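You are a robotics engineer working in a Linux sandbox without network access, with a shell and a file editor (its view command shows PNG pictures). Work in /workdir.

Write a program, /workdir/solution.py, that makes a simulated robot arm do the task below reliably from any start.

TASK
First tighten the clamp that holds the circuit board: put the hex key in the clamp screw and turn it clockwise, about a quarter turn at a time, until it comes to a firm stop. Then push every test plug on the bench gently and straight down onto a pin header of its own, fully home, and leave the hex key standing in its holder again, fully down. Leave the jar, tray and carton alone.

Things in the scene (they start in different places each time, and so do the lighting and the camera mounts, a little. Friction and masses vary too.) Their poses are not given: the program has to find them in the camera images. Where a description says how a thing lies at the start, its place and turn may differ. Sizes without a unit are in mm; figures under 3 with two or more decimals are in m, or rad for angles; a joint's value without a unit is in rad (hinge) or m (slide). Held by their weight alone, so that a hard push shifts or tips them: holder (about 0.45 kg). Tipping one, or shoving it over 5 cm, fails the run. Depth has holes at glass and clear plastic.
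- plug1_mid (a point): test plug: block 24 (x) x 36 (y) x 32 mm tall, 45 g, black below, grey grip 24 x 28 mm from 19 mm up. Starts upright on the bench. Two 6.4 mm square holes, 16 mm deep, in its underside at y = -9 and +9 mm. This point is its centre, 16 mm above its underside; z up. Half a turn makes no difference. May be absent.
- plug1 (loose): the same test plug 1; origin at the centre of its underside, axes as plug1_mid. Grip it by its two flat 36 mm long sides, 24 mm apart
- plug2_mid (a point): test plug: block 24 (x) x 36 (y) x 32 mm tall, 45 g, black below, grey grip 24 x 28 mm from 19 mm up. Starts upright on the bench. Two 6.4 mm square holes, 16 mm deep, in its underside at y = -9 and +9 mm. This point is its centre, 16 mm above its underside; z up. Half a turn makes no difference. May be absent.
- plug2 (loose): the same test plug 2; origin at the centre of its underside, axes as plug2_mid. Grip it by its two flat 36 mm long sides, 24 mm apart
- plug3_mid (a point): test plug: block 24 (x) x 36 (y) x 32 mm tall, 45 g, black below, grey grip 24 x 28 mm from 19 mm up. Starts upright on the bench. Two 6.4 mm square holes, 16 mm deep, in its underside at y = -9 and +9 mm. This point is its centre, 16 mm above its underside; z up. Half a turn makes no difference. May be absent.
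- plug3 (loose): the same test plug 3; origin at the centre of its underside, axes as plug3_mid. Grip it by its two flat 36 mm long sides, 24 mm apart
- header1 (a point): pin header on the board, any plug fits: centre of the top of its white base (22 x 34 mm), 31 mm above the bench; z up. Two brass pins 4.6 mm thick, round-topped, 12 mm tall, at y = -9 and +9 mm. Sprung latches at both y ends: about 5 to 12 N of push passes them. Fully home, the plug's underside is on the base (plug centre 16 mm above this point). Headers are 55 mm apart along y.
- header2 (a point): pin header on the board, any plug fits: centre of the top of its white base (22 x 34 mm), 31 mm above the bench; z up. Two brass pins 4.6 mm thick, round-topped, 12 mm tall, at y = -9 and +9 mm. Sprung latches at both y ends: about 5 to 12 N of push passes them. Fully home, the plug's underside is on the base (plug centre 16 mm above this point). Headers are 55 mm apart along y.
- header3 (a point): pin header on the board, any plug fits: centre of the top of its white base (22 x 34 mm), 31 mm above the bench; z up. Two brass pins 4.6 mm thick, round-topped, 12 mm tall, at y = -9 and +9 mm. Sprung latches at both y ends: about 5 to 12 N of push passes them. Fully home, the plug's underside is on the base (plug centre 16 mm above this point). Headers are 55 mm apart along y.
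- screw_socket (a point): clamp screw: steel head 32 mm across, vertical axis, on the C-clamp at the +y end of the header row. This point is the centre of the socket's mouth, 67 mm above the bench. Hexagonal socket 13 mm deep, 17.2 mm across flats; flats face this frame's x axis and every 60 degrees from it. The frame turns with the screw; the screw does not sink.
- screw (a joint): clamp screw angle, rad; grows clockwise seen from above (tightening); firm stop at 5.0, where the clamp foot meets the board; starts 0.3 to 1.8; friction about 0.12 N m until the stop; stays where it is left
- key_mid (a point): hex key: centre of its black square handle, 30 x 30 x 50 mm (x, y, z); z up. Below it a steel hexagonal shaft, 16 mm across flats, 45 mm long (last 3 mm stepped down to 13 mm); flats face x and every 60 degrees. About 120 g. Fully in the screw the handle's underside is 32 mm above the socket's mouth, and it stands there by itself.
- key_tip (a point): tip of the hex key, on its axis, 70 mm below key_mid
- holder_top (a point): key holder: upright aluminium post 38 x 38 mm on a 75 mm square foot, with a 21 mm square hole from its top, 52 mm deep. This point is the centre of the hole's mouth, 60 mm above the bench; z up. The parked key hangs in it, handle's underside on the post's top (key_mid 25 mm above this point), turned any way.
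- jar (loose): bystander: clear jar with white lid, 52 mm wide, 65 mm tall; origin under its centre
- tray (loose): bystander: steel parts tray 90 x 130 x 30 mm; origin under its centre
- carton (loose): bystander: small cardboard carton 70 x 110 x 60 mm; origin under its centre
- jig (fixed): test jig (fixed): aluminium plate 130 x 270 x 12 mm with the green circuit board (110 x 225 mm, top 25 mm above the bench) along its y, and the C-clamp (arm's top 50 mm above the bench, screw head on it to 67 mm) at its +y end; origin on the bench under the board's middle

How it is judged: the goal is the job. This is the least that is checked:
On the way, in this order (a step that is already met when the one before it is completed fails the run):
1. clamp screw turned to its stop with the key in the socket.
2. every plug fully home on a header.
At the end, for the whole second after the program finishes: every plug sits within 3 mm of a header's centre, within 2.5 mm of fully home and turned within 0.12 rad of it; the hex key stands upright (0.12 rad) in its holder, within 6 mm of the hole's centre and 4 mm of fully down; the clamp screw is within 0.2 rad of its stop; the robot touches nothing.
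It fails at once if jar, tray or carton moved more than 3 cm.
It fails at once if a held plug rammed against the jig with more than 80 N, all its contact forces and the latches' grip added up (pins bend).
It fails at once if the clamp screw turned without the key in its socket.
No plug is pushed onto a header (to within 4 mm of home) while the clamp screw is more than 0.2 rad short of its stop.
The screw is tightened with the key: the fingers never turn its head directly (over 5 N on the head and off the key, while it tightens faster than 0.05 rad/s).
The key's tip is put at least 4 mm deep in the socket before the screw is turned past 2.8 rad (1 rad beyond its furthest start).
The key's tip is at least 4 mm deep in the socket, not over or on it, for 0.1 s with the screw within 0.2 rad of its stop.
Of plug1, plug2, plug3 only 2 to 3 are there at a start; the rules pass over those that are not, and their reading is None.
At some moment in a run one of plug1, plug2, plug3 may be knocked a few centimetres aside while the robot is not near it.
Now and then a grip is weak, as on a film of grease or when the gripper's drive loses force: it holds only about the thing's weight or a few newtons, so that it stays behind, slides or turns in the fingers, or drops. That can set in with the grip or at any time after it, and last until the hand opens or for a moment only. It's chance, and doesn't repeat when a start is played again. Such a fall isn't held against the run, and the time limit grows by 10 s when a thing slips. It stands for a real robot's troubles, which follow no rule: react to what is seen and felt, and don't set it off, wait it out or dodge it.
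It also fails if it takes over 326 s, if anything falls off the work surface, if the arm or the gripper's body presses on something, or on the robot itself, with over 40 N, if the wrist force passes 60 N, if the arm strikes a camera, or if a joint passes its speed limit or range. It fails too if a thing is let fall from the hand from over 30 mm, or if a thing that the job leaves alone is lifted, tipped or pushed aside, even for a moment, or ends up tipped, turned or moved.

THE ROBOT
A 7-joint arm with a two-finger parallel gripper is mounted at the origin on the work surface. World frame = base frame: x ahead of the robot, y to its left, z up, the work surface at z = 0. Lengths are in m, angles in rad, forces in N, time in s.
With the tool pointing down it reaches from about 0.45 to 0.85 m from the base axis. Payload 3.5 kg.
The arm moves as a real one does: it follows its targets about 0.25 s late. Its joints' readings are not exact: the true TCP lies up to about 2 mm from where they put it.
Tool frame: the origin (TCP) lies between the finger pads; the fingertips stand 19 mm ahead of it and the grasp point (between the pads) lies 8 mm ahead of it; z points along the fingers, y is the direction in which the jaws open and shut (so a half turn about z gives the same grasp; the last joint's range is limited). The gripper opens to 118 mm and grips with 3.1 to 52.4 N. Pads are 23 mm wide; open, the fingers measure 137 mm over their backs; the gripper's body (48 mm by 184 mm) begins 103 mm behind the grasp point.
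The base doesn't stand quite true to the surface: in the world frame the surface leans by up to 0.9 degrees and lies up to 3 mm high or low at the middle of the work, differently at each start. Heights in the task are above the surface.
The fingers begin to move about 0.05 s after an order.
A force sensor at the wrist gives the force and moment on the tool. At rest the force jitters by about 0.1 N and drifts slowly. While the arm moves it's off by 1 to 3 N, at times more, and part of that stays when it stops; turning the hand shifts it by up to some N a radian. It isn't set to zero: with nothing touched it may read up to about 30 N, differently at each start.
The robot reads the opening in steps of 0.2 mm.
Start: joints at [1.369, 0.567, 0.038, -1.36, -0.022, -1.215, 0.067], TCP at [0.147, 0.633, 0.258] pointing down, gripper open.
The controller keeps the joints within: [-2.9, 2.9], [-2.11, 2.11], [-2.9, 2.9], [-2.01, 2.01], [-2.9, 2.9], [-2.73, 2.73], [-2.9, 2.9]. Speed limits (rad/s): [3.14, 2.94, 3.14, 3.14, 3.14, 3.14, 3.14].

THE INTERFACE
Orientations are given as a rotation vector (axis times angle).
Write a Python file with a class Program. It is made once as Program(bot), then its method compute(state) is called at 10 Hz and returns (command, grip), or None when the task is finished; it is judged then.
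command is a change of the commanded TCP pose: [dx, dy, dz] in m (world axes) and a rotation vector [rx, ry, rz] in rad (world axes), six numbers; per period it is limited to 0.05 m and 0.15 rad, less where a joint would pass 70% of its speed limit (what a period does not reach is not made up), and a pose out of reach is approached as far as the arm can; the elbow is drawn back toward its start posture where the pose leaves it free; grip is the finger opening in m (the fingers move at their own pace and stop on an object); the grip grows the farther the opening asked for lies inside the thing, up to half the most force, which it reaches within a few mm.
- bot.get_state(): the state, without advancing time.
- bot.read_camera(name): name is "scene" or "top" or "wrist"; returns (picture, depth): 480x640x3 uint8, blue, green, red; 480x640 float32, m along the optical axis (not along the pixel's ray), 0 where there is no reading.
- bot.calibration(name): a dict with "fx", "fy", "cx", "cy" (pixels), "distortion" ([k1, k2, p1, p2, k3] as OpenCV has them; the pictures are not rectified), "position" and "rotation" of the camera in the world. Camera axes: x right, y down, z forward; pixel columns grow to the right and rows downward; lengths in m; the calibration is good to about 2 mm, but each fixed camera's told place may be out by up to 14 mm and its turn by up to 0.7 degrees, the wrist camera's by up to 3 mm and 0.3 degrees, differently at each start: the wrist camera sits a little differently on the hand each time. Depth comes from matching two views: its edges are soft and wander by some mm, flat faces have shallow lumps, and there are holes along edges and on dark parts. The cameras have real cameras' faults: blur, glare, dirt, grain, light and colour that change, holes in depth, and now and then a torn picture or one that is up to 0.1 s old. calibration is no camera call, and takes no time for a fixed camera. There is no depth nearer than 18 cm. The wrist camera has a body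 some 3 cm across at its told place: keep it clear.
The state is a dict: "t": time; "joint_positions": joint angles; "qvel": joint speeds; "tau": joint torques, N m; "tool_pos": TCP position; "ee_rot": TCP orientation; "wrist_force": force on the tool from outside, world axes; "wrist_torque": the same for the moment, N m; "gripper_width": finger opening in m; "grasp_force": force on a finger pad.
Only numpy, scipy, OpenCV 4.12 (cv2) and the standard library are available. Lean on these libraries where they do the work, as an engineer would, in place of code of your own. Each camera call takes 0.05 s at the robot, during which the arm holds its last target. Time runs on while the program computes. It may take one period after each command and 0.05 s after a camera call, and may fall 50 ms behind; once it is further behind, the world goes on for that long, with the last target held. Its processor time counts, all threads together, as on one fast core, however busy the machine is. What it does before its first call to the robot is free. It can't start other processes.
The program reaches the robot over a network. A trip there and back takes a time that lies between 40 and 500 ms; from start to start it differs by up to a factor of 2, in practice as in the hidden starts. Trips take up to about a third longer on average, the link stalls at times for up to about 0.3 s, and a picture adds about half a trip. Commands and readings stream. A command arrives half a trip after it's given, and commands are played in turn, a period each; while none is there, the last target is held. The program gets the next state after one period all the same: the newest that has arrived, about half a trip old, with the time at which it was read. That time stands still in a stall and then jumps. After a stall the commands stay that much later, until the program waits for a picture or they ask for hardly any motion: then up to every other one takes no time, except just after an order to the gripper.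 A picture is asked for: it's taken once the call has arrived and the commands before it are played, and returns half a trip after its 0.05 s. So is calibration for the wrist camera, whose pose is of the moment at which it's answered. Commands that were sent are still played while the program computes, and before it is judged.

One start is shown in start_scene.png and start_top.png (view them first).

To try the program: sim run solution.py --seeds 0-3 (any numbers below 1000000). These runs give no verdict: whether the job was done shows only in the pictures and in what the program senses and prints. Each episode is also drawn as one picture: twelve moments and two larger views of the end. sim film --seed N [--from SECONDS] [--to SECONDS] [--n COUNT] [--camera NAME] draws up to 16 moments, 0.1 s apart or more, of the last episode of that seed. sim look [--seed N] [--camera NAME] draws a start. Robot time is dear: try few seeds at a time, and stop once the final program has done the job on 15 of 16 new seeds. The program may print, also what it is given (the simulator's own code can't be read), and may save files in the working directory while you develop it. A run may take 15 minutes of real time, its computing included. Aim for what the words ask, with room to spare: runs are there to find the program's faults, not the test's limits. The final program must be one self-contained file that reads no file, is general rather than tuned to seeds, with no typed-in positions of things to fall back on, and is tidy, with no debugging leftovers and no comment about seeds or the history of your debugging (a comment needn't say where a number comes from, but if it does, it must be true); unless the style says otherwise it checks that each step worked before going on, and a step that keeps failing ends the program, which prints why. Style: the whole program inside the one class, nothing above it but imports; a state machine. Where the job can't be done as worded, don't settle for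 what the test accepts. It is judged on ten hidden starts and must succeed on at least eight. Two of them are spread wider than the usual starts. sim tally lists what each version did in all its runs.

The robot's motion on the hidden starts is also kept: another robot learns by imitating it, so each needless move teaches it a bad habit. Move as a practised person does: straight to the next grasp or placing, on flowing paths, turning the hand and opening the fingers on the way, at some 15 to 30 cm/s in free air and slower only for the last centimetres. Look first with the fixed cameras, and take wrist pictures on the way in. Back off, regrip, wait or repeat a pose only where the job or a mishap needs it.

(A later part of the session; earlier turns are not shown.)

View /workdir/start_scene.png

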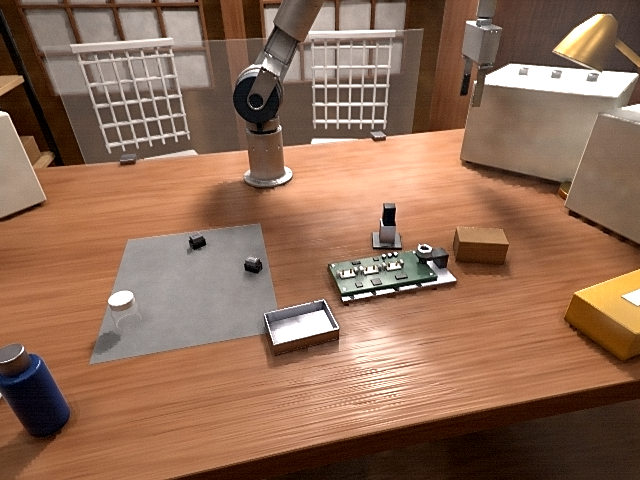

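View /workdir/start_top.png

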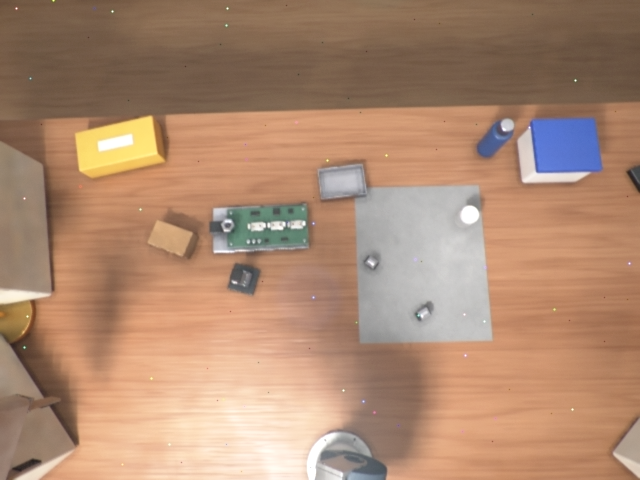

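```bash
cd /workdir && grep -A70 "^seed 105: ran" h.txt | grep -E "==|press" | head -70; cat > sk.py <<'E'
from off import *
import sys,debug_version as dv,solution,off
solution.Program=dv.Program
for tag in sys.argv[1:]:
    L,V,_=load(tag); ims=[]
    for v in V:
        if v['where'].startswith('seat_key') or (v['where'].startswith('fetch_key') and v['name']=='wrist'):
            P,w=view(v); print('--',tag,v['where'],round(v['state']['t'],1))
            if v['where'].startswith('seat_key'):
                P.measure_held(w); s=P.find_screw(w,P.screw.xy if P.screw else P.on_jig(105)); print('  screw',s.xy,np.degrees(s.yaw)%60,s.floor); print(P.measure_shaft(w), P.held.offset, P.held.turn.as_rotvec())
            ims.append(cv2.resize(v['image'][100:360,220:440],None,fx=2,fy=2,interpolation=cv2.INTER_CUBIC))
    grid(ims[:12],4,f'o_{tag}.png')
E
python3 sk.py h_3 h_1
```

```bash
cd /workdir && python3 tl.py h_3 7 32 | cut -c1-150
```

```text
    == 0.8 fetch_key
    == 5.7 seat_key
    press seat_key 0.1 0.7
    press seat_key 6.6 7.9
    press seat_key 1.6 0.6
    press seat_key 7.3 7.8
    press seat_key 4.7 0.3
    press seat_key 7.3 7.7
    press seat_key 5.1 0.2
    press seat_key 6.1 0.1
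    press seat_key -0.1 0.7
    press seat_key 6.3 7.0
    press seat_key 7.2 -0.7
    press seat_key 7.0 -0.7
    press seat_key 0.2 0.7
    press seat_key 6.1 3.9
    press seat_key 0.0 -1.2
    press seat_key 6.6 6.3
    press seat_key 0.7 0.7
    press seat_key 7.6 7.2
    press seat_key -0.4 0.7
    press seat_key 9.1 6.9
    press seat_key 0.5 0.4
    press seat_key 7.6 4.3
    press seat_key 5.0 -3.3
    press seat_key 6.2 4.2
    press seat_key 0.0 -1.4
    press seat_key 7.2 7.3
    press seat_key 0.3 0.7
    press seat_key 7.2 3.6
    press seat_key 4.8 -4.0
    press seat_key 9.0 3.4
    press seat_key 9.9 -4.3
    press seat_key 10.0 -4.3
    press seat_key 0.0 -0.7
    press seat_key 0.5 0.7
    == 141.2 turn_screw
    == 143.3 regrip_key
    == 145.1 turn_screw
    == 147.2 regrip_key
    == 150.7 turn_screw
    == 155.9 regrip_key
    == 160.1 turn_screw
    == 163.8 after_slip
    == 164.1 fetch_key
    == 168.3 turn_screw
    == 169.8 park_key
    press park_key 0.2 0.7
    press park_key 6.6 5.0
    == 181.2 fetch_plug
    == 186.7 seat_plug
    == 191.9 push_plug
    press push_plug 16.6 4.8
    == 200.5 fetch_plug
    == 205.6 seat_plug
    == 209.7 push_plug
    press push_plug 16.6 5.0
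    == 217.5 fetch_plug
    == 222.6 seat_plug
    == 226.4 push_plug
    press push_plug 16.1 4.9
    == 233.9 inspect
    == 235.9 fetch_key
    == 238.5 inspect
-- h_3 fetch_key/look_for/look 3.5
-- h_3 seat_key/look 8.6
held 813 [ 2.53 -0.   85.03] [-0.16 -0.02 -0.02 -4.02  1.36]
screw 0.7590982913970947 [ 7.2 -4.8]
refine 24 [ 0.01 -0.74  0.03  0.04] 0.9166666666666666
  screw [639.27 126.08] 22.834609085405443 8.187185470374056
shaft [(array([-1.06, -0.05]), np.float64(0.2), np.float32(1.26)), (array([-1.87, -0.55]), np.float64(0.5), np.float32(1.84))]
(0.5235987755982988, np.True_) [ 2.36 -0.   85.04] [-3.14 -0.    0.06]
-- h_3 seat_key/look 39.3
held 818 [ 2.36 -0.   85.04] [ 0.25 -0.02 -0.   -3.71  0.83]
screw 0.7563652396202087 [-0.6  0.6]
refine 24 [ 0.07 -0.53  0.04  0.04] 1.0
  screw [638.74 126.15] 23.275487817167242 8.955688397925831
shaft [(array([ 0.34, -2.68]), np.float64(0.8), np.float32(2.71)), (array([-1.99, -0.21]), np.float64(0.5), np.float32(1.87))]
(0.0, np.True_) [ 2.95  2.68 85.02] [-3.14 -0.    0.06]
-- h_3 seat_key/look 39.7
held 797 [ 2.36 -0.   85.04] [ 0.14 -0.03 -0.01 -4.76  1.3 ]
screw 0.7505743503570557 [-0.6  0. ]
refine 24 [ 0.09 -0.47  0.04  0.06] 1.0
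  screw [638.76 125.6 ] 23.374928698817783 8.937711552227753
shaft [(array([-0.81, -0.03]), np.float64(0.2), np.float32(1.35)), (array([-1.89, -0.18]), np.float64(0.5), np.float32(1.98))]
(0.5235987755982988, np.True_) [ 2.5  -0.   85.04] [-3.14 -0.    0.06]
-- h_3 seat_key/look 72.5
held 800 [ 2.5  -0.   85.04] [ 0.08 -0.02 -0.01 -4.16  1.09]
screw 0.7539469003677368 [0.  1.2]
refine 24 [ 0.06 -0.58  0.04  0.09] 1.0
  screw [638.82 126.22] 23.33813580262139 8.640554282820036
shaft [(array([ 0.32, -2.18]), np.float64(0.6), np.float32(2.4)), (array([-1.97, -0.26]), np.float64(0.5), np.float32(1.91))]
(0.0, np.True_) [ 2.58 -0.   85.03] [-3.14 -0.    0.06]
-- h_3 seat_key/look 108.0
held 766 [ 2.58 -0.   85.03] [ 0.07 -0.02 -0.   -5.1   1.02]
screw 0.7737970352172852 [0.6 0.6]
refine 24 [ 0.34 -0.47 -0.07  0.06] 1.0
  screw [639.76 126.35] 23.1960983728978 10.29805296452818
shaft [(array([ 0.29, -2.47]), np.float64(0.8), np.float32(2.87)), (array([-1.9 ,  0.03]), np.float64(0.5), np.float32(1.94))]
(0.0, np.True_) [ 2.94  2.47 85.02] [-3.14 -0.    0.06]
-- h_3 seat_key/look 108.4
held 793 [ 2.58 -0.   85.03] [ 0.16 -0.01 -0.01 -4.94  0.6 ]
screw 0.7579360008239746 [0.  0.6]
refine 24 [ 0.01 -0.5   0.04  0.07] 1.0
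  screw [638.83 126.32] 23.39267281247258 9.073726533543848
shaft [(array([ 0.27, -2.39]), np.float64(0.8), np.float32(2.77)), (array([-1.99,  0.03]), np.float64(0.5), np.float32(1.9))]
(0.0, np.True_) [ 3.02  2.39 85.02] [-3.14 -0.    0.06]
-- h_3 fetch_key/look_for/look 166.2
-- h_3 fetch_key/look_for/look 238.5
-- h_1 fetch_key/look_for/look 3.6
-- h_1 seat_key/look 8.1
held 555 [-1.23 -0.   83.98] [ 0.79 -0.01  0.01 -0.61  0.48]
screw 0.7662737369537354 [-1.2 -0.6]
refine 24 [-0.12 -0.43 -0.02  0.03] 1.0
  screw [499.11 270.98] 25.744119082004733 2.95436762523733
shaft [(array([-0.14, -0.35]), np.float64(0.6), np.float32(1.4)), (array([-0.08, -0.2 ]), np.float64(0.8333333333333334), np.float32(1.83))]
(0.5235987755982988, np.True_) [-0.51  0.2  83.98] [-3.14  0.   -0.  ]
```

```text
7.1 [534.57 176.21 177.12   1.22] [-114.61   67.07    0.94] 0.291 [0. 0. 0. 0. 0. 0.] 30.8 25.2 qv 0.389 key/carry/travel/glide
7.2 [556.83 158.01 177.57   1.16] [-112.27   74.39    1.31] 0.288 [ 0.4  -1.97 -0.88  0.01 -0.    0.  ] 30.8 25.2 qv 0.404 key/carry/travel/glide
7.3 [578.48 138.24 178.01   1.1 ] [-110.66   82.37    1.55] 0.289 [ 1.6  -1.34 -1.61 -0.   -0.01 -0.  ] 30.8 25.2 qv 0.411 key/carry/travel/glide
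7.4 [597.18 119.32 178.41   1.05] [-108.03   89.02    1.66] 0.288 [ 1.11 -0.48 -2.33  0.01 -0.02  0.01] 30.8 25.2 qv 0.416 key/carry/travel/glide
7.5 [608.57 106.86 178.66   1.02] [-94.36  85.18   2.05] 0.258 [-0.33 -0.09 -0.66 -0.01 -0.03  0.02] 30.8 25.2 qv 0.431 key/carry/travel/glide
7.6 [613.08 101.71 178.76   1.01] [-76.19  73.63   2.48] 0.213 [-1.16  0.04 -1.79 -0.03 -0.03  0.04] 30.8 25.2 qv 0.444 key/carry/travel/glide
7.7 [613.08 101.71 178.76   1.01] [-55.96  56.98   2.93] 0.161 [ 1.24 -0.42 -2.74 -0.05 -0.04  0.04] 30.8 25.2 qv 0.443 key/look/resync/settle
7.8 [613.08 101.71 178.76   1.01] [-35.72  38.35   3.28] 0.108 [ 1.15  0.77 -2.75 -0.06 -0.08  0.06] 30.8 25.2 qv 0.406 key/look/resync/settle
7.9 [613.08 101.71 178.76   1.01] [-19.65  21.02   3.56] 0.062 [ 1.65  0.09 -2.46 -0.12 -0.07  0.05] 30.8 25.2 qv 0.318 key/look/resync/settle
8.0 [613.08 101.71 178.76   1.01] [-9.23  7.58  3.75] 0.028 [ 1.51 -1.18 -2.09 -0.18 -0.09  0.07] 30.8 25.2 qv 0.217 key/look/resync/settle
8.1 [613.08 101.71 178.76   1.01] [-4.08  2.02  2.78] 0.009 [ 0.56 -1.03 -1.41 -0.14 -0.07  0.08] 30.8 25.2 qv 0.121 key/look/resync/settle
8.2 [613.08 101.71 178.76   1.01] [-2.3   2.14  1.9 ] 0.003 [ 0.66 -0.54 -2.07 -0.07 -0.04  0.07] 30.8 25.2 qv 0.097 seat_key/look/hold
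8.6 [613.08 101.71 178.76   1.01] [ 0.37  0.52 -0.46] 0.001 [ 0.69 -0.51 -2.02 -0.1  -0.04  0.07] 30.8 25.2 qv 0.055 seat_key/look/hold
8.7 [615.73 104.08 177.92   1.  ] [-1.98 -1.97  0.14] 0.009 [ 0.34 -0.51 -2.38 -0.1  -0.02  0.06] 30.8 25.2 qv 0.027 seat_key/glide
8.8 [621.   108.86 176.26   0.98] [-6.9  -6.83  2.7 ] 0.025 [ 0.16 -1.15 -1.99 -0.09 -0.03  0.05] 30.8 25.2 qv 0.019 seat_key/glide
8.9 [628.83 116.15 173.77   0.96] [-14.48 -14.12   6.22] 0.049 [ 0.28 -0.33 -1.63 -0.09 -0.04  0.06] 30.8 25.2 qv 0.022 seat_key/glide
8.9 [635.06 122.12 171.08   0.94] [-21.12 -20.1    8.95] 0.068 [ 0.24 -0.3  -1.88 -0.09 -0.02  0.07] 30.8 25.2 qv 0.051 seat_key/glide
9.1 [638.68 125.65 168.05   0.93] [-24.6  -22.66  11.51] 0.074 [ 0.79 -0.95 -2.   -0.09 -0.04  0.06] 30.8 25.2 qv 0.125 seat_key/glide
9.1 [639.72 126.68 165.54   0.92] [-24.33 -21.73  13.84] 0.068 [-1.13 -1.34 -2.67 -0.13  0.06  0.08] 30.8 25.1 qv 0.200 seat_key/glide
9.2 [639.72 126.68 164.07   0.92] [-17.39 -16.68  14.4 ] 0.050 [-0.13 -0.64 -2.02 -0.11 -0.03  0.05] 30.8 25.2 qv 0.259 seat_key/glide
9.4 [639.72 126.68 163.76   0.92] [-10.53 -11.41  10.86] 0.031 [ 1.9  -0.5  -1.54 -0.1  -0.06  0.07] 30.8 25.2 qv 0.246 seat_key/glide
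9.5 [639.72 126.68 163.76   0.92] [-5.78 -7.11  7.14] 0.016 [ 1.93  0.23 -2.38 -0.1  -0.07  0.07] 30.8 25.2 qv 0.185 seat_key/line_up
9.6 [639.72 126.68 163.76   0.92] [-3.09 -3.93  4.57] 0.009 [ 0.66 -0.51 -2.3  -0.09 -0.07  0.08] 30.8 25.2 qv 0.124 seat_key/line_up
9.7 [639.72 126.68 163.76   0.92] [-1.92 -0.93  2.69] 0.005 [ 0.53 -1.   -2.67 -0.1  -0.07  0.07] 30.8 25.2 qv 0.075 seat_key/line_up
9.8 [639.72 126.68 163.76   0.92] [-1.76  0.66  1.87] 0.004 [ 0.3  -0.54 -1.73 -0.07 -0.05  0.06] 30.8 25.2 qv 0.057 seat_key/line_up
9.8 [639.72 126.68 163.76   0.92] [-1.39  0.73  1.44] 0.003 [ 0.55 -0.51 -1.7  -0.1  -0.06  0.08] 30.8 25.2 qv 0.052 seat_key/line_up
9.9 [639.72 126.68 163.06   0.92] [-0.93  0.43  1.77] 0.002 [ 0.38 -0.83 -1.98 -0.11 -0.04  0.07] 30.8 25.2 qv 0.053 seat_key/press/press
10.1 [639.72 126.68 162.45   0.92] [-0.53  0.15  2.  ] 0.001 [ 0.71 -0.5  -2.33 -0.11 -0.05  0.07] 30.8 25.2 qv 0.052 seat_key/press/press
10.2 [639.72 126.68 162.03   0.92] [0.64 0.26 2.  ] 0.000 [ 0.66 -0.64 -2.01 -0.11 -0.05  0.07] 30.8 25.2 qv 0.049 seat_key/press/press
10.2 [639.72 126.68 161.72   0.92] [1.34 0.38 2.  ] 0.000 [ 0.29 -0.74 -2.07 -0.11 -0.07  0.08] 30.8 25.2 qv 0.048 seat_key/press/press
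10.3 [639.72 126.68 161.1    0.92] [1.39 0.29 2.  ] 0.000 [ 0.42 -0.51 -1.76 -0.1  -0.07  0.09] 30.8 25.2 qv 0.046 seat_key/press/press
10.4 [639.72 126.68 160.84   0.92] [0.71 0.1  2.  ] 0.000 [ 0.42 -0.3  -2.14 -0.11 -0.05  0.07] 30.8 25.2 qv 0.044 seat_key/press/press
10.6 [639.72 126.68 160.84   0.92] [ 0.32 -0.03  2.05] 0.000 [ 0.53 -0.47 -1.88 -0.11 -0.05  0.08] 30.8 25.2 qv 0.042 seat_key/press/press
10.7 [639.72 126.68 160.76   0.92] [ 0.23 -0.08  2.  ] 0.000 [ 0.23 -0.94 -2.21 -0.1  -0.06  0.08] 30.8 25.2 qv 0.041 seat_key/press/press
10.8 [639.72 126.68 160.33   0.92] [ 0.08 -0.06  2.  ] 0.000 [ 0.24 -0.71 -2.12 -0.11 -0.05  0.08] 30.8 25.2 qv 0.039 seat_key/press/press
10.8 [639.72 126.68 160.02   0.92] [ 0.   -0.07  2.  ] 0.000 [ 0.54 -0.76 -2.2  -0.12 -0.03  0.07] 30.8 25.2 qv 0.039 seat_key/press/press
11.0 [639.72 126.68 159.73   0.92] [-0.04 -0.09  2.  ] 0.000 [ 0.34 -0.52 -1.98 -0.1  -0.05  0.07] 30.8 25.2 qv 0.036 seat_key/press/press
11.1 [639.72 126.68 159.6    0.92] [-0.08 -0.12  2.  ] 0.000 [ 0.41 -0.51 -2.08 -0.11 -0.05  0.08] 30.8 25.2 qv 0.035 seat_key/press/press
11.1 [639.72 126.68 159.45   0.92] [-0.07 -0.08  2.  ] 0.000 [ 0.38 -0.44 -2.05 -0.11 -0.06  0.07] 30.8 25.2 qv 0.034 seat_key/press/press
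11.1 [639.72 126.68 159.3    0.92] [-0.07 -0.08  2.15] 0.000 [ 0.38 -0.44 -2.05 -0.11 -0.06  0.07] 30.8 25.2 qv 0.034 seat_key/press/press
11.1 [639.72 126.68 159.15   0.92] [-0.07 -0.08  2.3 ] 0.000 [ 0.38 -0.44 -2.05 -0.11 -0.06  0.07] 30.8 25.2 qv 0.034 seat_key/press/press
11.5 [639.72 126.68 159.15   0.92] [-0.1  -0.08  1.39] 0.000 [ 0.45 -0.62 -1.92 -0.1  -0.05  0.07] 30.8 25.2 qv 0.022 seat_key/press/press
11.6 [639.72 126.68 159.15   0.92] [-0.1  -0.11  1.29] 0.000 [ 0.44 -0.7  -1.92 -0.1  -0.07  0.07] 30.8 25.2 qv 0.013 seat_key/press/press
11.7 [639.72 126.68 159.15   0.92] [-0.06 -0.15  1.2 ] -0.000 [ 0.44 -0.77 -1.8  -0.11 -0.06  0.07] 30.8 25.2 qv 0.019 seat_key/press/press
11.8 [639.72 126.68 159.15   0.92] [-0.09 -0.11  1.07] 0.000 [ 0.61 -0.48 -1.87 -0.1  -0.06  0.07] 30.8 25.2 qv 0.024 seat_key/press/press
11.9 [639.72 126.68 159.15   0.92] [-0.12 -0.06  0.91] 0.000 [ 0.55 -0.56 -2.1  -0.11 -0.06  0.08] 30.8 25.2 qv 0.026 seat_key/press/press
11.9 [639.72 126.68 159.15   0.92] [-0.09 -0.    0.86] 0.000 [ 0.53 -0.53 -1.92 -0.11 -0.04  0.07] 30.8 25.2 qv 0.025 seat_key/press/press
12.1 [639.72 126.68 158.45   0.92] [-0.09 -0.07  1.47] 0.000 [ 0.55 -0.37 -1.86 -0.12 -0.03  0.08] 30.8 25.2 qv 0.024 seat_key/press/press
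12.2 [639.72 126.68 157.95   0.92] [-0.09 -0.05  2.  ] 0.000 [ 0.43 -0.5  -1.79 -0.11 -0.03  0.08] 30.8 25.2 qv 0.025 seat_key/press/press
12.3 [639.72 126.68 157.92   0.92] [-0.1  -0.04  2.  ] 0.000 [ 0.46 -0.48 -1.79 -0.11 -0.02  0.07] 30.8 25.2 qv 0.023 seat_key/press/press
12.4 [639.72 126.68 157.92   0.92] [-0.07 -0.04  2.02] 0.000 [ 0.38 -0.56 -1.76 -0.11 -0.02  0.08] 30.8 25.2 qv 0.022 seat_key/press/press
12.5 [639.72 126.68 157.9    0.92] [-0.08 -0.03  2.  ] 0.000 [ 0.45 -0.4  -1.71 -0.11 -0.02  0.08] 30.8 25.1 qv 0.022 seat_key/press/press
12.6 [639.72 126.68 157.63   0.92] [-0.03 -0.07  2.15] 0.000 [ 0.23 -0.47 -0.23 -0.09  0.03  0.08] 30.8 25.1 qv 0.020 seat_key/press/press
12.7 [639.72 126.68 157.38   0.92] [0.04 0.03 2.3 ] 0.000 [-0.2  -0.18  2.11 -0.06  0.15  0.06] 30.8 25.1 qv 0.021 seat_key/press/press
12.8 [639.72 126.68 157.38   0.92] [0.14 0.06 2.24] 0.000 [-0.62 -0.14  4.71 -0.03  0.24  0.06] 30.8 25.1 qv 0.019 seat_key/hold
12.9 [639.72 126.68 157.38   0.92] [0.21 0.08 2.2 ] 0.000 [-0.52 -0.17  5.65 -0.04  0.29  0.06] 30.8 25.1 qv 0.019 seat_key/hold
12.9 [639.72 126.68 158.71   0.92] [0.21 0.08 0.87] 0.000 [-0.63 -0.03  6.1  -0.04  0.31  0.06] 30.8 25.1 qv 0.018 seat_key/glide
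13.1 [639.72 126.68 160.96   0.92] [ 0.27  0.1  -1.37] 0.000 [-0.86  0.01  6.8  -0.03  0.35  0.06] 30.8 25.1 qv 0.017 seat_key/glide
13.2 [639.72 126.68 163.2    0.92] [ 0.31  0.11 -3.65] 0.000 [-1.03  0.17  7.77 -0.01  0.38  0.06] 30.8 25.1 qv 0.016 seat_key/glide
13.3 [639.72 126.68 164.12   0.92] [ 0.35  0.13 -4.58] 0.000 [-1.02  0.27  8.56 -0.01  0.43  0.05] 30.8 25.1 qv 0.016 seat_key/glide
13.4 [639.72 126.68 164.12   0.92] [ 0.36  0.17 -4.59] 0.000 [-1.09  0.26  8.45 -0.01  0.42  0.06] 30.8 25.1 qv 0.016 seat_key/settle
13.5 [639.72 126.68 164.12   0.92] [ 0.38  0.16 -4.5 ] 0.000 [-0.86 -0.07  5.01 -0.05  0.34  0.05] 30.8 25.1 qv 0.016 seat_key/settle
13.6 [639.72 126.68 164.12   0.92] [ 0.5   0.15 -4.24] 0.000 [ 0.43 -0.37 -1.05 -0.12  0.01  0.07] 30.8 25.1 qv 0.017 seat_key/settle
13.7 [639.72 126.68 164.12   0.92] [ 0.77  0.24 -3.5 ] 0.000 [ 0.61 -0.72 -1.8  -0.11 -0.04  0.06] 30.8 25.2 qv 0.018 seat_key/settle
13.8 [639.74 127.14 163.95   0.92] [ 0.34 -0.38 -2.06] 0.000 [ 0.85 -0.63 -2.29 -0.12 -0.03  0.08] 30.8 25.2 qv 0.057 seat_key/glide
13.8 [639.75 127.61 163.78   0.92] [-0.55 -1.13 -0.96] 0.000 [ 0.13 -0.52 -2.07 -0.12 -0.05  0.09] 30.8 25.2 qv 0.028 seat_key/glide
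14.0 [639.77 128.08 163.62   0.92] [-1.06 -1.67 -0.23] 0.000 [ 0.56 -0.22 -2.08 -0.11 -0.05  0.09] 30.8 25.2 qv 0.017 seat_key/glide
14.1 [639.77 128.08 163.62   0.92] [-1.26 -1.74 -0.02] 0.000 [ 0.28 -0.52 -1.86 -0.11 -0.06  0.08] 30.8 25.2 qv 0.012 seat_key/line_up
14.2 [639.77 128.08 163.62   0.92] [-1.33 -1.75  0.15] 0.000 [ 0.4  -0.61 -2.03 -0.11 -0.06  0.08] 30.8 25.2 qv 0.012 seat_key/line_up
14.3 [639.77 128.08 163.62   0.92] [-1.32 -1.65  0.21] 0.000 [ 0.25 -0.39 -2.05 -0.11 -0.05  0.07] 30.8 25.2 qv 0.011 seat_key/line_up
14.4 [639.77 128.08 163.62   0.92] [-1.33 -1.35  0.18] 0.000 [ 0.38 -0.35 -1.9  -0.11 -0.06  0.08] 30.8 25.2 qv 0.012 seat_key/line_up
14.5 [639.77 128.08 162.92   0.92] [-0.7  -0.76  1.24] 0.000 [ 0.8  -0.53 -2.05 -0.1  -0.06  0.08] 30.8 25.2 qv 0.014 seat_key/press/press
14.6 [639.77 128.08 162.3    0.92] [-0.36 -0.36  2.  ] 0.000 [ 0.32 -0.76 -2.21 -0.11 -0.06  0.08] 30.8 25.2 qv 0.010 seat_key/press/press
14.7 [639.77 128.08 162.26   0.92] [-0.29 -0.17  2.  ] 0.000 [ 0.21 -0.66 -1.93 -0.11 -0.06  0.07] 30.8 25.2 qv 0.009 seat_key/press/press
14.8 [639.77 128.08 162.26   0.92] [-0.2  -0.12  2.  ] 0.000 [ 0.13 -0.6  -2.04 -0.12 -0.06  0.08] 30.8 25.2 qv 0.010 seat_key/press/press
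14.9 [639.77 128.08 162.18   0.92] [-0.15 -0.07  2.  ] 0.000 [ 0.14 -0.63 -2.1  -0.11 -0.05  0.09] 30.8 25.2 qv 0.009 seat_key/press/press
15.0 [639.77 128.08 162.01   0.92] [-0.05 -0.08  2.15] 0.000 [ 0.06 -0.64 -2.03 -0.11 -0.06  0.09] 30.8 25.2 qv 0.008 seat_key/press/press
15.1 [639.77 128.08 161.8    0.92] [-0.01 -0.04  2.3 ] 0.000 [ 0.23 -0.65 -2.22 -0.12 -0.05  0.09] 30.8 25.2 qv 0.008 seat_key/press/press
15.2 [639.77 128.08 161.64   0.92] [ 0.07 -0.03  2.45] 0.000 [ 0.26 -0.54 -2.11 -0.1  -0.05  0.08] 30.8 25.2 qv 0.008 seat_key/press/press
15.3 [639.77 128.08 161.46   0.92] [ 0.14 -0.01  2.6 ] 0.000 [ 0.39 -0.65 -2.14 -0.12 -0.04  0.09] 30.8 25.2 qv 0.008 seat_key/press/press
15.4 [639.77 128.08 161.27   0.92] [0.21 0.03 2.75] 0.000 [ 0.37 -0.56 -2.09 -0.12 -0.05  0.09] 30.8 25.2 qv 0.008 seat_key/press/press
15.4 [639.77 128.08 161.1    0.92] [0.27 0.04 2.9 ] -0.000 [ 0.3  -0.52 -2.06 -0.12 -0.04  0.08] 30.8 25.2 qv 0.007 seat_key/press/press
15.6 [639.77 128.08 160.9    0.92] [0.74 0.17 3.05] -0.000 [ 0.52 -0.59 -1.78 -0.1  -0.05  0.07] 30.8 25.2 qv 0.025 seat_key/press/press
15.7 [639.77 128.08 160.73   0.92] [1.22 0.32 3.2 ] -0.000 [ 0.4  -0.38 -2.28 -0.11 -0.06  0.09] 30.8 25.2 qv 0.011 seat_key/press/press
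15.8 [639.77 128.08 160.7    0.92] [1.22 0.28 2.9 ] -0.000 [-0.   -1.01 -2.11 -0.1  -0.05  0.08] 30.8 25.2 qv 0.022 seat_key/press/press
15.8 [639.77 128.08 160.36   0.92] [0.52 0.15 2.6 ] 0.000 [-0.09 -1.09 -1.98 -0.11 -0.05  0.08] 30.8 25.2 qv 0.012 seat_key/press/press
15.9 [639.77 128.08 160.28   0.92] [0.29 0.06 2.3 ] 0.000 [ 0.14 -0.48 -2.16 -0.1  -0.06  0.07] 30.8 25.2 qv 0.008 seat_key/press/press
16.1 [639.77 128.08 160.28   0.92] [0.18 0.01 2.04] -0.000 [ 0.41 -0.76 -1.89 -0.1  -0.06  0.07] 30.8 25.2 qv 0.005 seat_key/press/press
16.2 [639.77 128.08 160.14   0.92] [0.11 0.02 2.  ] 0.000 [ 0.3  -0.71 -1.97 -0.11 -0.04  0.08] 30.8 25.2 qv 0.005 seat_key/press/press
16.3 [639.77 128.08 159.97   0.92] [ 0.08 -0.01  2.  ] 0.000 [ 0.15 -0.73 -1.87 -0.1  -0.06  0.08] 30.8 25.2 qv 0.005 seat_key/press/press
16.4 [639.77 128.08 159.83   0.92] [0.06 0.02 2.  ] 0.000 [ 0.31 -0.57 -1.96 -0.09 -0.05  0.07] 30.8 25.2 qv 0.005 seat_key/press/press
16.5 [639.77 128.08 159.69   0.92] [0.02 0.03 2.  ] 0.000 [ 0.48 -0.74 -1.84 -0.11 -0.06  0.06] 30.8 25.2 qv 0.004 seat_key/press/press
16.6 [639.77 128.08 159.62   0.92] [ 0.02 -0.02  2.  ] 0.000 [ 0.45 -0.64 -1.81 -0.12 -0.06  0.07] 30.8 25.2 qv 0.005 seat_key/press/press
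16.7 [639.77 128.08 159.5    0.92] [ 0.04 -0.02  2.  ] 0.000 [ 0.37 -0.65 -1.97 -0.1  -0.06  0.07] 30.8 25.2 qv 0.005 seat_key/press/press
16.8 [639.77 128.08 159.26   0.92] [ 0.02 -0.02  2.15] 0.000 [ 0.48 -0.55 -1.81 -0.11 -0.06  0.07] 30.8 25.2 qv 0.004 seat_key/press/press
16.9 [639.77 128.08 159.26   0.92] [ 0.03 -0.03  2.02] 0.000 [ 0.6  -0.64 -1.67 -0.11 -0.05  0.07] 30.8 25.2 qv 0.004 seat_key/press/press
16.9 [639.77 128.08 159.11   0.92] [ 0.03 -0.03  2.1 ] 0.000 [ 0.46 -0.52 -1.68 -0.09 -0.06  0.08] 30.8 25.2 qv 0.004 seat_key/press/press
17.1 [639.77 128.08 159.11   0.92] [-0.   -0.01  2.  ] 0.000 [ 0.37 -0.55 -1.62 -0.1  -0.07  0.07] 30.8 25.2 qv 0.004 seat_key/press/press
17.1 [639.77 128.08 159.11   0.92] [ 0.03 -0.01  1.92] 0.000 [ 0.49 -0.8  -1.72 -0.1  -0.06  0.06] 30.8 25.2 qv 0.003 seat_key/press/press
17.2 [639.77 128.08 158.96   0.92] [0.04 0.   2.01] 0.000 [ 0.53 -0.72 -1.77 -0.11 -0.06  0.07] 30.8 25.2 qv 0.003 seat_key/press/press
17.4 [639.77 128.08 158.81   0.92] [0.04 0.   2.03] 0.000 [ 0.57 -0.67 -1.92 -0.1  -0.06  0.08] 30.8 25.2 qv 0.003 seat_key/press/press
17.4 [639.77 128.08 158.66   0.92] [ 0.02 -0.02  2.12] -0.000 [ 0.39 -0.64 -1.82 -0.1  -0.06  0.07] 30.8 25.2 qv 0.003 seat_key/press/press
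17.6 [639.77 128.08 158.51   0.92] [0.03 0.03 2.18] 0.000 [ 0.6  -0.62 -1.53 -0.1  -0.07  0.07] 30.8 25.2 qv 0.007 seat_key/press/press
17.6 [639.77 128.08 158.51   0.92] [0.   0.   1.63] 0.000 [ 0.35 -0.55 -2.   -0.1  -0.05  0.09] 30.8 25.2 qv 0.008 seat_key/press/press
17.8 [639.77 128.08 157.83   0.92] [ 0.02 -0.01  2.  ] 0.000 [ 0.08 -0.39 -0.48 -0.09 -0.01  0.08] 30.8 25.2 qv 0.002 seat_key/press/press
17.8 [639.77 128.08 157.83   0.92] [ 0.11 -0.02  2.04] 0.000 [ 0.06 -0.44 -0.12 -0.09  0.02  0.08] 30.8 25.1 qv 0.002 seat_key/press/press
18.0 [639.77 128.08 157.8    0.92] [0.16 0.02 2.  ] 0.000 [-0.02 -0.18  1.17 -0.09  0.05  0.07] 30.8 25.1 qv 0.013 seat_key/press/press
18.0 [639.77 128.08 157.6    0.92] [-0.11 -0.07  2.  ] 0.000 [-0.19 -0.26  3.66 -0.05  0.09  0.07] 30.8 25.2 qv 0.002 seat_key/press/press
18.2 [639.77 128.08 157.59   0.92] [-0.11 -0.12  2.  ] 0.000 [-0.47 -0.31  5.06 -0.06  0.09  0.07] 30.8 25.2 qv 0.003 seat_key/press/press
18.2 [639.77 128.08 157.59   0.92] [ 0.11 -0.    1.97] 0.000 [-0.68 -0.31  6.81 -0.06  0.24  0.07] 30.8 25.2 qv 0.002 seat_key/hold
< truncated lines 111-138 >
...3.56   0.92] [ 0.58 -1.34 -4.16] 0.001 [ 0.06 -0.15 10.57 -0.06  0.06  0.06] 30.8 25.3 qv 0.001 seat_key/line_up
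21.1 [638.85 129.13 163.56   0.92] [ 0.56 -1.31 -4.17] 0.000 [ 0.16 -0.13 10.79 -0.06  0.07  0.07] 30.8 25.3 qv 0.005 seat_key/line_up
21.3 [638.85 129.13 163.56   0.92] [ 0.56 -1.3  -4.16] -0.000 [-0.02 -0.24 10.62 -0.04  0.06  0.07] 30.8 25.3 qv 0.005 seat_key/line_up
21.4 [638.85 129.13 163.56   0.92] [ 0.55 -1.3  -4.07] -0.001 [ 0.39 -0.08  5.91 -0.04 -0.03  0.06] 30.8 25.3 qv 0.003 seat_key/line_up
21.4 [638.85 129.13 163.56   0.92] [ 0.56 -1.32 -4.01] -0.001 [ 0.42 -0.27  5.71 -0.05 -0.03  0.08] 30.8 25.3 qv 0.002 seat_key/line_up
21.6 [638.85 129.13 163.56   0.92] [ 0.59 -1.32 -4.03] -0.001 [ 0.48 -0.26  5.73 -0.05 -0.04  0.08] 30.8 25.3 qv 0.001 seat_key/line_up
21.6 [638.85 129.13 163.56   0.92] [ 0.57 -1.31 -4.01] -0.001 [ 0.39 -0.32  5.59 -0.05 -0.04  0.06] 30.8 25.3 qv 0.001 seat_key/line_up
21.8 [638.85 129.13 163.56   0.92] [ 0.56 -1.34 -4.02] -0.001 [ 0.37 -0.33  5.63 -0.04 -0.04  0.08] 30.8 25.3 qv 0.000 seat_key/line_up
21.8 [638.85 129.13 163.56   0.92] [ 0.58 -1.34 -4.01] -0.001 [ 0.43 -0.22  5.7  -0.04 -0.03  0.08] 30.8 25.3 qv 0.002 seat_key/line_up
21.9 [638.85 129.13 163.56   0.92] [ 0.54 -1.33 -4.03] -0.001 [ 0.47 -0.36  5.64 -0.05 -0.04  0.07] 30.8 25.3 qv 0.001 seat_key/line_up
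22.1 [638.85 129.13 163.56   0.92] [ 0.59 -1.31 -4.01] -0.001 [ 0.35 -0.18  5.69 -0.04 -0.03  0.07] 30.8 25.3 qv 0.001 seat_key/line_up
22.2 [638.85 129.13 163.56   0.92] [ 0.57 -1.31 -4.  ] -0.001 [ 0.45 -0.27  5.73 -0.05 -0.04  0.09] 30.8 25.3 qv 0.000 seat_key/line_up
22.2 [638.85 129.13 163.56   0.92] [ 0.56 -1.32 -4.03] -0.001 [ 0.45 -0.14  5.66 -0.04 -0.04  0.08] 30.8 25.3 qv 0.000 seat_key/line_up
22.3 [638.85 129.13 163.56   0.92] [ 0.56 -1.3  -4.03] -0.001 [ 0.38 -0.22  5.78 -0.04 -0.04  0.07] 30.8 25.3 qv 0.001 seat_key/line_up
22.5 [638.85 129.13 163.56   0.92] [ 0.56 -1.27 -4.01] -0.001 [ 0.47 -0.16  5.69 -0.04 -0.03  0.08] 30.8 25.3 qv 0.001 seat_key/line_up
22.6 [638.85 129.13 163.56   0.92] [ 0.56 -1.32 -4.02] -0.001 [ 0.46 -0.21  5.71 -0.04 -0.04  0.09] 30.8 25.3 qv 0.001 seat_key/line_up
22.7 [638.85 129.13 163.56   0.92] [ 0.57 -1.33 -4.02] -0.001 [ 0.44 -0.3   5.7  -0.04 -0.03  0.09] 30.8 25.3 qv 0.001 seat_key/line_up
22.7 [638.85 129.13 163.56   0.92] [ 0.56 -1.33 -4.02] -0.001 [ 0.34 -0.28  5.65 -0.04 -0.04  0.09] 30.8 25.3 qv 0.000 seat_key/line_up
22.7 [638.85 129.13 163.56   0.92] [ 0.56 -1.33 -4.02] -0.001 [ 0.34 -0.28  5.65 -0.04 -0.04  0.09] 30.8 25.3 qv 0.000 seat_key/line_up
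22.9 [638.85 129.13 163.56   0.92] [ 0.56 -1.31 -4.03] -0.002 [ 0.28 -0.13  5.7  -0.04 -0.04  0.08] 30.8 25.3 qv 0.001 seat_key/line_up
23.1 [638.85 129.13 163.56   0.92] [ 0.59 -1.32 -4.02] -0.002 [ 0.46 -0.27  5.74 -0.04 -0.04  0.07] 30.8 25.3 qv 0.001 seat_key/line_up
23.1 [638.85 129.13 163.56   0.92] [ 0.56 -1.28 -4.04] -0.002 [ 0.48 -0.57  5.83 -0.12 -0.07  0.07] 30.8 25.3 qv 0.007 seat_key/line_up
23.3 [638.85 129.13 163.56   0.92] [ 0.6  -1.1  -4.04] -0.001 [ 0.64 -0.96  5.93 -0.29 -0.09  0.07] 30.8 25.3 qv 0.001 seat_key/line_up
23.4 [638.85 129.13 163.56   0.92] [ 0.6  -1.09 -4.03] -0.001 [ 0.58 -0.87  6.06 -0.3  -0.09  0.08] 30.8 25.3 qv 0.001 seat_key/line_up
23.4 [638.85 129.13 163.56   0.92] [ 0.59 -1.07 -4.04] -0.001 [ 0.59 -1.04  5.98 -0.28 -0.11  0.08] 30.8 25.3 qv 0.001 seat_key/line_up
23.6 [638.85 129.13 163.56   0.92] [ 0.6  -1.1  -4.03] -0.001 [ 0.62 -1.    6.01 -0.28 -0.09  0.08] 30.8 25.3 qv 0.001 seat_key/line_up
23.7 [638.85 129.13 163.56   0.92] [ 0.6  -1.08 -4.04] -0.001 [ 0.58 -0.95  6.01 -0.28 -0.1   0.07] 30.8 25.3 qv 0.001 seat_key/line_up
23.8 [638.85 129.13 163.56   0.92] [ 0.59 -1.06 -4.02] -0.001 [ 0.49 -0.94  6.08 -0.27 -0.08  0.07] 30.8 25.3 qv 0.001 seat_key/line_up
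23.9 [638.85 129.13 163.56   0.92] [ 0.6  -1.11 -4.05] -0.001 [ 0.59 -0.97  6.02 -0.28 -0.09  0.07] 30.8 25.3 qv 0.000 seat_key/line_up
23.9 [638.85 129.13 163.56   0.92] [ 0.59 -1.1  -4.02] -0.001 [ 0.55 -1.04  6.18 -0.26 -0.08  0.08] 30.8 25.3 qv 0.000 seat_key/line_up
24.1 [638.85 129.13 163.56   0.92] [ 0.62 -1.09 -4.02] -0.001 [ 0.54 -0.98  5.98 -0.26 -0.07  0.08] 30.8 25.3 qv 0.002 seat_key/line_up
24.1 [638.85 129.13 163.56   0.92] [ 0.6  -1.08 -4.03] -0.001 [ 0.41 -0.95  6.1  -0.25 -0.08  0.07] 30.8 25.3 qv 0.001 seat_key/line_up
24.2 [638.85 129.13 163.56   0.92] [ 0.6  -1.08 -4.03] -0.001 [ 0.61 -0.93  6.03 -0.25 -0.08  0.06] 30.8 25.3 qv 0.001 seat_key/line_up
24.4 [638.85 129.13 163.56   0.92] [ 0.59 -1.1  -4.02] -0.001 [ 0.54 -0.89  5.98 -0.25 -0.08  0.08] 30.8 25.3 qv 0.001 seat_key/line_up
24.4 [638.85 129.13 163.56   0.92] [ 0.61 -1.12 -4.05] -0.001 [ 0.52 -0.96  6.08 -0.25 -0.07  0.08] 30.8 25.3 qv 0.000 seat_key/line_up
24.6 [638.85 129.13 163.56   0.92] [ 0.58 -1.1  -4.04] -0.001 [ 0.5  -0.84  5.89 -0.24 -0.06  0.08] 30.8 25.3 qv 0.001 seat_key/line_up
24.6 [638.85 129.13 163.56   0.92] [ 0.63 -1.1  -4.01] -0.001 [ 0.47 -0.74  5.95 -0.25 -0.08  0.08] 30.8 25.3 qv 0.001 seat_key/line_up
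24.8 [638.85 129.13 163.56   0.92] [ 0.59 -1.07 -4.06] -0.001 [ 0.55 -0.89  6.01 -0.25 -0.07  0.08] 30.8 25.3 qv 0.001 seat_key/line_up
24.9 [638.85 129.13 163.56   0.92] [ 0.62 -1.14 -4.03] -0.001 [ 0.52 -0.8   5.96 -0.23 -0.07  0.07] 30.8 25.3 qv 0.001 seat_key/line_up
24.9 [638.85 129.13 162.86   0.92] [ 0.6  -1.08 -3.35] -0.001 [ 0.43 -0.93  6.02 -0.23 -0.06  0.08] 30.8 25.3 qv 0.001 seat_key/press/press
25.1 [638.85 129.13 162.16   0.92] [ 0.61 -1.1  -2.62] -0.001 [ 0.48 -0.8   5.92 -0.22 -0.07  0.08] 30.8 25.3 qv 0.000 seat_key/press/press
25.1 [638.85 129.13 161.46   0.92] [ 0.61 -1.1  -1.95] -0.001 [ 0.43 -0.85  5.89 -0.22 -0.06  0.08] 30.8 25.3 qv 0.001 seat_key/press/press
25.3 [638.85 129.13 160.76   0.92] [ 0.62 -1.12 -1.23] -0.001 [ 0.43 -0.81  5.94 -0.23 -0.07  0.07] 30.8 25.3 qv 0.001 seat_key/press/press
25.4 [638.85 129.13 160.06   0.92] [ 0.62 -1.13 -0.52] -0.001 [ 0.45 -0.88  5.96 -0.22 -0.06  0.08] 30.8 25.3 qv 0.001 seat_key/press/press
25.5 [638.85 129.13 159.36   0.92] [ 0.6  -1.11  0.17] -0.001 [ 0.35 -0.84  5.99 -0.21 -0.05  0.08] 30.8 25.3 qv 0.001 seat_key/press/press
25.5 [638.85 129.13 158.66   0.92] [ 0.6  -1.11  0.86] -0.001 [ 0.52 -0.71  5.99 -0.22 -0.06  0.08] 30.8 25.3 qv 0.002 seat_key/press/press
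25.6 [638.85 129.13 157.96   0.92] [ 0.61 -1.1   1.58] -0.001 [ 0.48 -0.78  5.86 -0.22 -0.07  0.09] 30.8 25.3 qv 0.001 seat_key/press/press
25.8 [638.85 129.13 157.26   0.92] [ 0.61 -1.12  2.27] -0.001 [ 0.5  -0.83  5.95 -0.21 -0.05  0.07] 30.8 25.3 qv 0.001 seat_key/press/press
25.9 [638.85 129.13 157.26   0.92] [ 0.46 -1.16  2.2 ] -0.001 [ 0.73 -0.99  8.29 -0.26 -0.11  0.08] 30.8 25.4 qv 0.010 seat_key/hold
25.9 [638.85 129.13 157.26   0.92] [ 0.63 -1.11  2.1 ] -0.001 [-0.18 -0.51 12.39 -0.19  0.13  0.07] 30.8 25.3 qv 0.006 seat_key/hold
26.0 [638.85 129.13 158.59   0.92] [ 0.69 -1.08  0.68] -0.001 [-0.88 -0.28 15.25 -0.15  0.27  0.06] 30.8 25.3 qv 0.008 seat_key/glide
26.1 [638.85 129.13 160.83   0.92] [ 0.84 -1.03 -1.61] -0.001 [-1.38 -0.05 18.21 -0.09  0.46  0.06] 30.8 25.3 qv 0.008 seat_key/glide
26.3 [638.85 129.13 163.06   0.92] [ 0.93 -1.   -3.88] -0.001 [-1.99  0.08 19.44 -0.12  0.53  0.05] 30.8 25.1 qv 0.015 seat_key/glide
26.4 [638.85 129.13 163.96   0.92] [ 1.04 -1.13 -4.86] -0.001 [-1.8  -0.51 20.05 -0.15  0.55  0.05] 30.6 25.4 qv 0.001 seat_key/glide
26.5 [638.85 129.13 163.96   0.92] [ 1.03 -1.12 -4.85] -0.001 [-1.82 -0.35 20.1  -0.15  0.53  0.04] 30.6 25.4 qv 0.001 seat_key/settle
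26.6 [638.85 129.13 163.96   0.92] [ 1.05 -1.14 -4.85] -0.001 [-1.68 -0.38 20.02 -0.15  0.53  0.06] 30.6 25.4 qv 0.000 seat_key/settle
26.6 [638.85 129.13 163.96   0.92] [ 1.06 -1.12 -4.83] -0.001 [-1.61 -0.36 20.05 -0.17  0.53  0.05] 30.6 25.4 qv 0.001 seat_key/settle
26.8 [638.85 129.13 163.96   0.92] [ 1.05 -1.11 -4.7 ] -0.001 [-1.12 -0.71 13.65 -0.18  0.38  0.06] 30.6 25.3 qv 0.006 seat_key/settle
26.9 [638.85 129.13 163.96   0.92] [ 0.69 -1.25 -4.57] -0.001 [ 0.37 -1.06  8.95 -0.32 -0.01  0.08] 30.6 25.4 qv 0.006 seat_key/settle
27.0 [638.85 129.13 163.96   0.92] [ 0.56 -1.29 -4.54] -0.001 [ 0.83 -1.11  7.54 -0.36 -0.18  0.08] 30.6 25.5 qv 0.002 seat_key/settle
27.1 [638.85 129.13 163.96   0.92] [ 0.51 -1.32 -4.51] -0.001 [ 1.23 -1.17  6.84 -0.35 -0.22  0.08] 30.6 25.5 qv 0.001 seat_key/settle
27.1 [638.85 129.13 163.96   0.92] [ 0.46 -1.31 -4.51] -0.001 [ 1.14 -1.21  6.25 -0.35 -0.26  0.09] 30.6 25.5 qv 0.001 seat_key/settle
27.2 [638.85 129.13 163.96   0.92] [ 0.44 -1.31 -4.51] -0.001 [ 1.1  -0.97  6.18 -0.31 -0.25  0.09] 30.6 25.5 qv 0.000 seat_key/settle
27.4 [638.85 129.13 163.96   0.92] [ 0.44 -1.31 -4.5 ] -0.001 [ 1.03 -1.06  6.14 -0.31 -0.25  0.09] 30.6 25.5 qv 0.001 seat_key/settle
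27.5 [638.85 129.13 163.96   0.92] [ 0.44 -1.33 -4.5 ] -0.001 [ 1.17 -1.01  6.04 -0.32 -0.24  0.08] 30.6 25.5 qv 0.002 seat_key/settle
27.5 [638.85 129.13 163.96   0.92] [ 0.44 -1.35 -4.49] -0.001 [ 1.01 -0.9   6.1  -0.32 -0.25  0.1 ] 30.6 25.5 qv 0.001 seat_key/settle
27.6 [638.85 129.13 163.96   0.92] [ 0.41 -1.34 -4.52] -0.001 [ 0.98 -1.01  6.14 -0.31 -0.26  0.09] 30.6 25.5 qv 0.000 seat_key/settle
27.8 [638.85 129.13 163.96   0.92] [ 0.44 -1.32 -4.51] -0.001 [ 1.13 -1.    6.03 -0.31 -0.25  0.08] 30.6 25.5 qv 0.001 seat_key/settle
27.9 [638.85 129.13 163.96   0.92] [ 0.42 -1.35 -4.5 ] -0.001 [ 1.02 -0.87  6.14 -0.32 -0.25  0.08] 30.6 25.5 qv 0.001 seat_key/settle
27.9 [638.85 129.13 163.96   0.92] [ 0.42 -1.32 -4.53] -0.001 [ 1.06 -1.01  6.14 -0.31 -0.26  0.09] 30.6 25.5 qv 0.001 seat_key/settle
28.1 [638.85 129.13 163.96   0.92] [ 0.43 -1.3  -4.51] -0.001 [ 1.02 -1.03  6.05 -0.31 -0.25  0.09] 30.6 25.5 qv 0.000 seat_key/settle
28.2 [638.85 129.13 163.96   0.92] [ 0.45 -1.33 -4.52] -0.001 [ 0.99 -0.98  6.17 -0.32 -0.25  0.09] 30.6 25.5 qv 0.001 seat_key/settle
28.3 [638.75 129.59 163.8    0.92] [ 0.54 -1.76 -4.35] -0.001 [ 1.04 -0.99  6.11 -0.31 -0.25  0.09] 30.6 25.5 qv 0.001 seat_key/glide
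28.4 [638.64 130.04 163.63   0.92] [ 0.62 -2.21 -4.19] -0.001 [ 1.09 -0.96  6.08 -0.32 -0.26  0.09] 30.6 25.5 qv 0.000 seat_key/glide
28.4 [638.54 130.5  163.46   0.92] [ 0.73 -2.68 -4.03] -0.001 [ 1.04 -1.    6.11 -0.31 -0.25  0.07] 30.6 25.5 qv 0.001 seat_key/glide
28.6 [638.54 130.5  163.46   0.92] [ 0.75 -2.68 -4.  ] -0.001 [ 1.11 -1.04  6.04 -0.32 -0.26  0.09] 30.6 25.5 qv 0.002 seat_key/line_up
28.7 [638.54 130.5  163.46   0.92] [ 0.75 -2.67 -3.99] -0.001 [ 0.97 -0.94  5.98 -0.32 -0.26  0.09] 30.6 25.5 qv 0.001 seat_key/line_up
28.7 [638.54 130.5  163.46   0.92] [ 0.74 -2.69 -4.  ] -0.001 [ 0.86 -0.97  6.16 -0.31 -0.25  0.08] 30.6 25.5 qv 0.005 seat_key/line_up
28.9 [638.54 130.5  163.46   0.92] [ 0.75 -2.68 -3.99] -0.002 [ 1.1  -1.03  5.98 -0.3  -0.25  0.09] 30.6 25.5 qv 0.005 seat_key/line_up
28.9 [638.54 130.5  163.46   0.92] [ 0.72 -2.65 -4.01] -0.002 [ 0.9  -1.    6.08 -0.25 -0.21  0.08] 30.6 25.4 qv 0.004 seat_key/line_up
29.1 [638.54 130.5  163.46   0.92] [ 0.74 -2.71 -4.01] -0.003 [ 0.95 -0.85  6.04 -0.25 -0.22  0.1 ] 30.6 25.4 qv 0.002 seat_key/line_up
29.1 [638.54 130.5  163.46   0.92] [ 0.73 -2.67 -4.01] -0.003 [ 0.89 -0.86  5.97 -0.25 -0.2   0.08] 30.6 25.4 qv 0.001 seat_key/line_up
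29.3 [638.54 130.5  163.46   0.92] [ 0.75 -2.67 -4.  ] -0.003 [ 0.92 -0.88  6.1  -0.25 -0.2   0.07] 30.6 25.4 qv 0.001 seat_key/line_up
29.4 [638.54 130.5  163.46   0.92] [ 0.74 -2.68 -4.01] -0.003 [ 0.85 -0.94  6.08 -0.25 -0.21  0.08] 30.6 25.4 qv 0.000 seat_key/line_up
29.4 [638.54 130.5  163.46   0.92] [ 0.74 -2.68 -4.01] -0.003 [ 0.89 -0.81  6.02 -0.25 -0.2   0.07] 30.6 25.4 qv 0.001 seat_key/line_up
29.6 [638.54 130.5  163.46   0.92] [ 0.73 -2.69 -4.01] -0.003 [ 0.85 -0.83  5.99 -0.26 -0.2   0.08] 30.6 25.4 qv 0.001 seat_key/line_up
29.7 [638.54 130.5  163.46   0.92] [ 0.73 -2.66 -4.02] -0.003 [ 0.9  -0.68  6.11 -0.25 -0.2   0.08] 30.6 25.4 qv 0.001 seat_key/line_up
29.7 [638.54 130.5  163.46   0.92] [ 0.76 -2.65 -4.03] -0.003 [ 0.88 -0.83  5.99 -0.25 -0.2   0.09] 30.6 25.4 qv 0.001 seat_key/line_up
29.9 [638.54 130.5  163.46   0.92] [ 0.74 -2.7  -4.01] -0.003 [ 0.89 -0.81  5.94 -0.26 -0.2   0.08] 30.6 25.4 qv 0.001 seat_key/line_up
29.9 [638.54 130.5  163.46   0.92] [ 0.75 -2.65 -4.  ] -0.003 [ 0.9  -0.73  5.88 -0.25 -0.21  0.09] 30.6 25.4 qv 0.001 seat_key/line_up
30.1 [638.54 130.5  163.46   0.92] [ 0.75 -2.7  -3.99] -0.003 [ 0.97 -0.78  5.98 -0.26 -0.21  0.09] 30.6 25.4 qv 0.001 seat_key/line_up
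30.1 [638.54 130.5  163.46   0.92] [ 0.73 -2.68 -4.01] -0.003 [ 0.87 -0.79  5.89 -0.24 -0.21  0.09] 30.6 25.4 qv 0.001 seat_key/line_up
30.3 [638.54 130.5  163.46   0.92] [ 0.74 -2.67 -4.01] -0.003 [ 0.9  -0.77  5.92 -0.25 -0.19  0.08] 30.6 25.4 qv 0.001 seat_key/line_up
30.4 [638.54 130.5  163.46   0.92] [ 0.73 -2.69 -4.  ] -0.003 [ 0.86 -0.81  5.94 -0.26 -0.2   0.09] 30.6 25.4 qv 0.001 seat_key/line_up
30.4 [638.54 130.5  163.46   0.92] [ 0.72 -2.67 -4.02] -0.003 [ 0.91 -0.85  5.93 -0.26 -0.2   0.08] 30.6 25.4 qv 0.001 seat_key/line_up
30.6 [638.54 130.5  163.46   0.92] [ 0.72 -2.67 -4.02] -0.003 [ 0.95 -0.93  6.03 -0.25 -0.2   0.09] 30.6 25.4 qv 0.001 seat_key/hold
30.6 [638.54 130.5  163.46   0.92] [ 0.73 -2.68 -4.02] -0.003 [ 0.95 -0.79  5.87 -0.25 -0.21  0.09] 30.6 25.4 qv 0.001 seat_key/hold
30.8 [638.54 130.5  163.62   0.92] [ 0.73 -2.66 -4.17] -0.003 [ 1.   -0.85  5.9  -0.26 -0.21  0.09] 30.6 25.4 qv 0.001 seat_key/glide
30.9 [638.54 130.5  163.79   0.92] [ 0.74 -2.68 -4.35] -0.003 [ 0.98 -0.86  6.02 -0.25 -0.2   0.08] 30.6 25.4 qv 0.000 seat_key/glide
31.0 [638.54 130.5  163.95   0.92] [ 0.74 -2.65 -4.49] -0.003 [ 0.9  -0.84  5.96 -0.26 -0.21  0.09] 30.6 25.4 qv 0.001 seat_key/glide
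31.1 [638.54 130.5  163.95   0.92] [ 0.74 -2.69 -4.5 ] -0.003 [ 1.01 -0.85  5.92 -0.26 -0.2   0.09] 30.6 25.4 qv 0.001 seat_key/settle
31.2 [638.54 130.5  163.95   0.92] [ 0.74 -2.69 -4.49] -0.003 [ 0.86 -0.92  6.02 -0.26 -0.2   0.1 ] 30.6 25.4 qv 0.001 seat_key/settle
31.3 [638.54 130.5  163.95   0.92] [ 0.74 -2.69 -4.49] -0.003 [ 1.02 -0.79  6.04 -0.25 -0.21  0.08] 30.6 25.4 qv 0.001 seat_key/settle
31.4 [638.54 130.5  163.95   0.92] [ 0.74 -2.67 -4.49] -0.003 [ 0.96 -0.88  6.03 -0.26 -0.21  0.08] 30.6 25.4 qv 0.000 seat_key/settle
31.5 [638.54 130.5  163.95   0.92] [ 0.74 -2.64 -4.51] -0.003 [ 0.98 -0.84  5.99 -0.25 -0.2   0.09] 30.6 25.4 qv 0.000 seat_key/settle
31.6 [638.54 130.5  163.95   0.92] [ 0.72 -2.68 -4.49] -0.003 [ 0.98 -0.76  5.99 -0.24 -0.21  0.1 ] 30.6 25.4 qv 0.000 seat_key/settle
31.7 [638.54 130.5  163.95   0.92] [ 0.73 -2.65 -4.51] -0.003 [ 1.02 -0.83  6.   -0.25 -0.19  0.08] 30.6 25.4 qv 0.000 seat_key/settle
31.8 [638.54 130.5  163.95   0.92] [ 0.74 -2.69 -4.5 ] -0.003 [ 0.98 -0.88  5.93 -0.25 -0.2   0.08] 30.6 25.4 qv 0.001 seat_key/settle
31.8 [638.54 130.5  163.95   0.92] [ 0.74 -2.67 -4.5 ] -0.003 [ 0.91 -0.85  5.93 -0.25 -0.2   0.07] 30.6 25.4 qv 0.002 seat_key/settle
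31.9 [638.54 130.5  163.95   0.92] [ 0.72 -2.69 -4.49] -0.003 [ 0.94 -0.74  6.03 -0.26 -0.2   0.08] 30.6 25.4 qv 0.001 seat_key/settle
```

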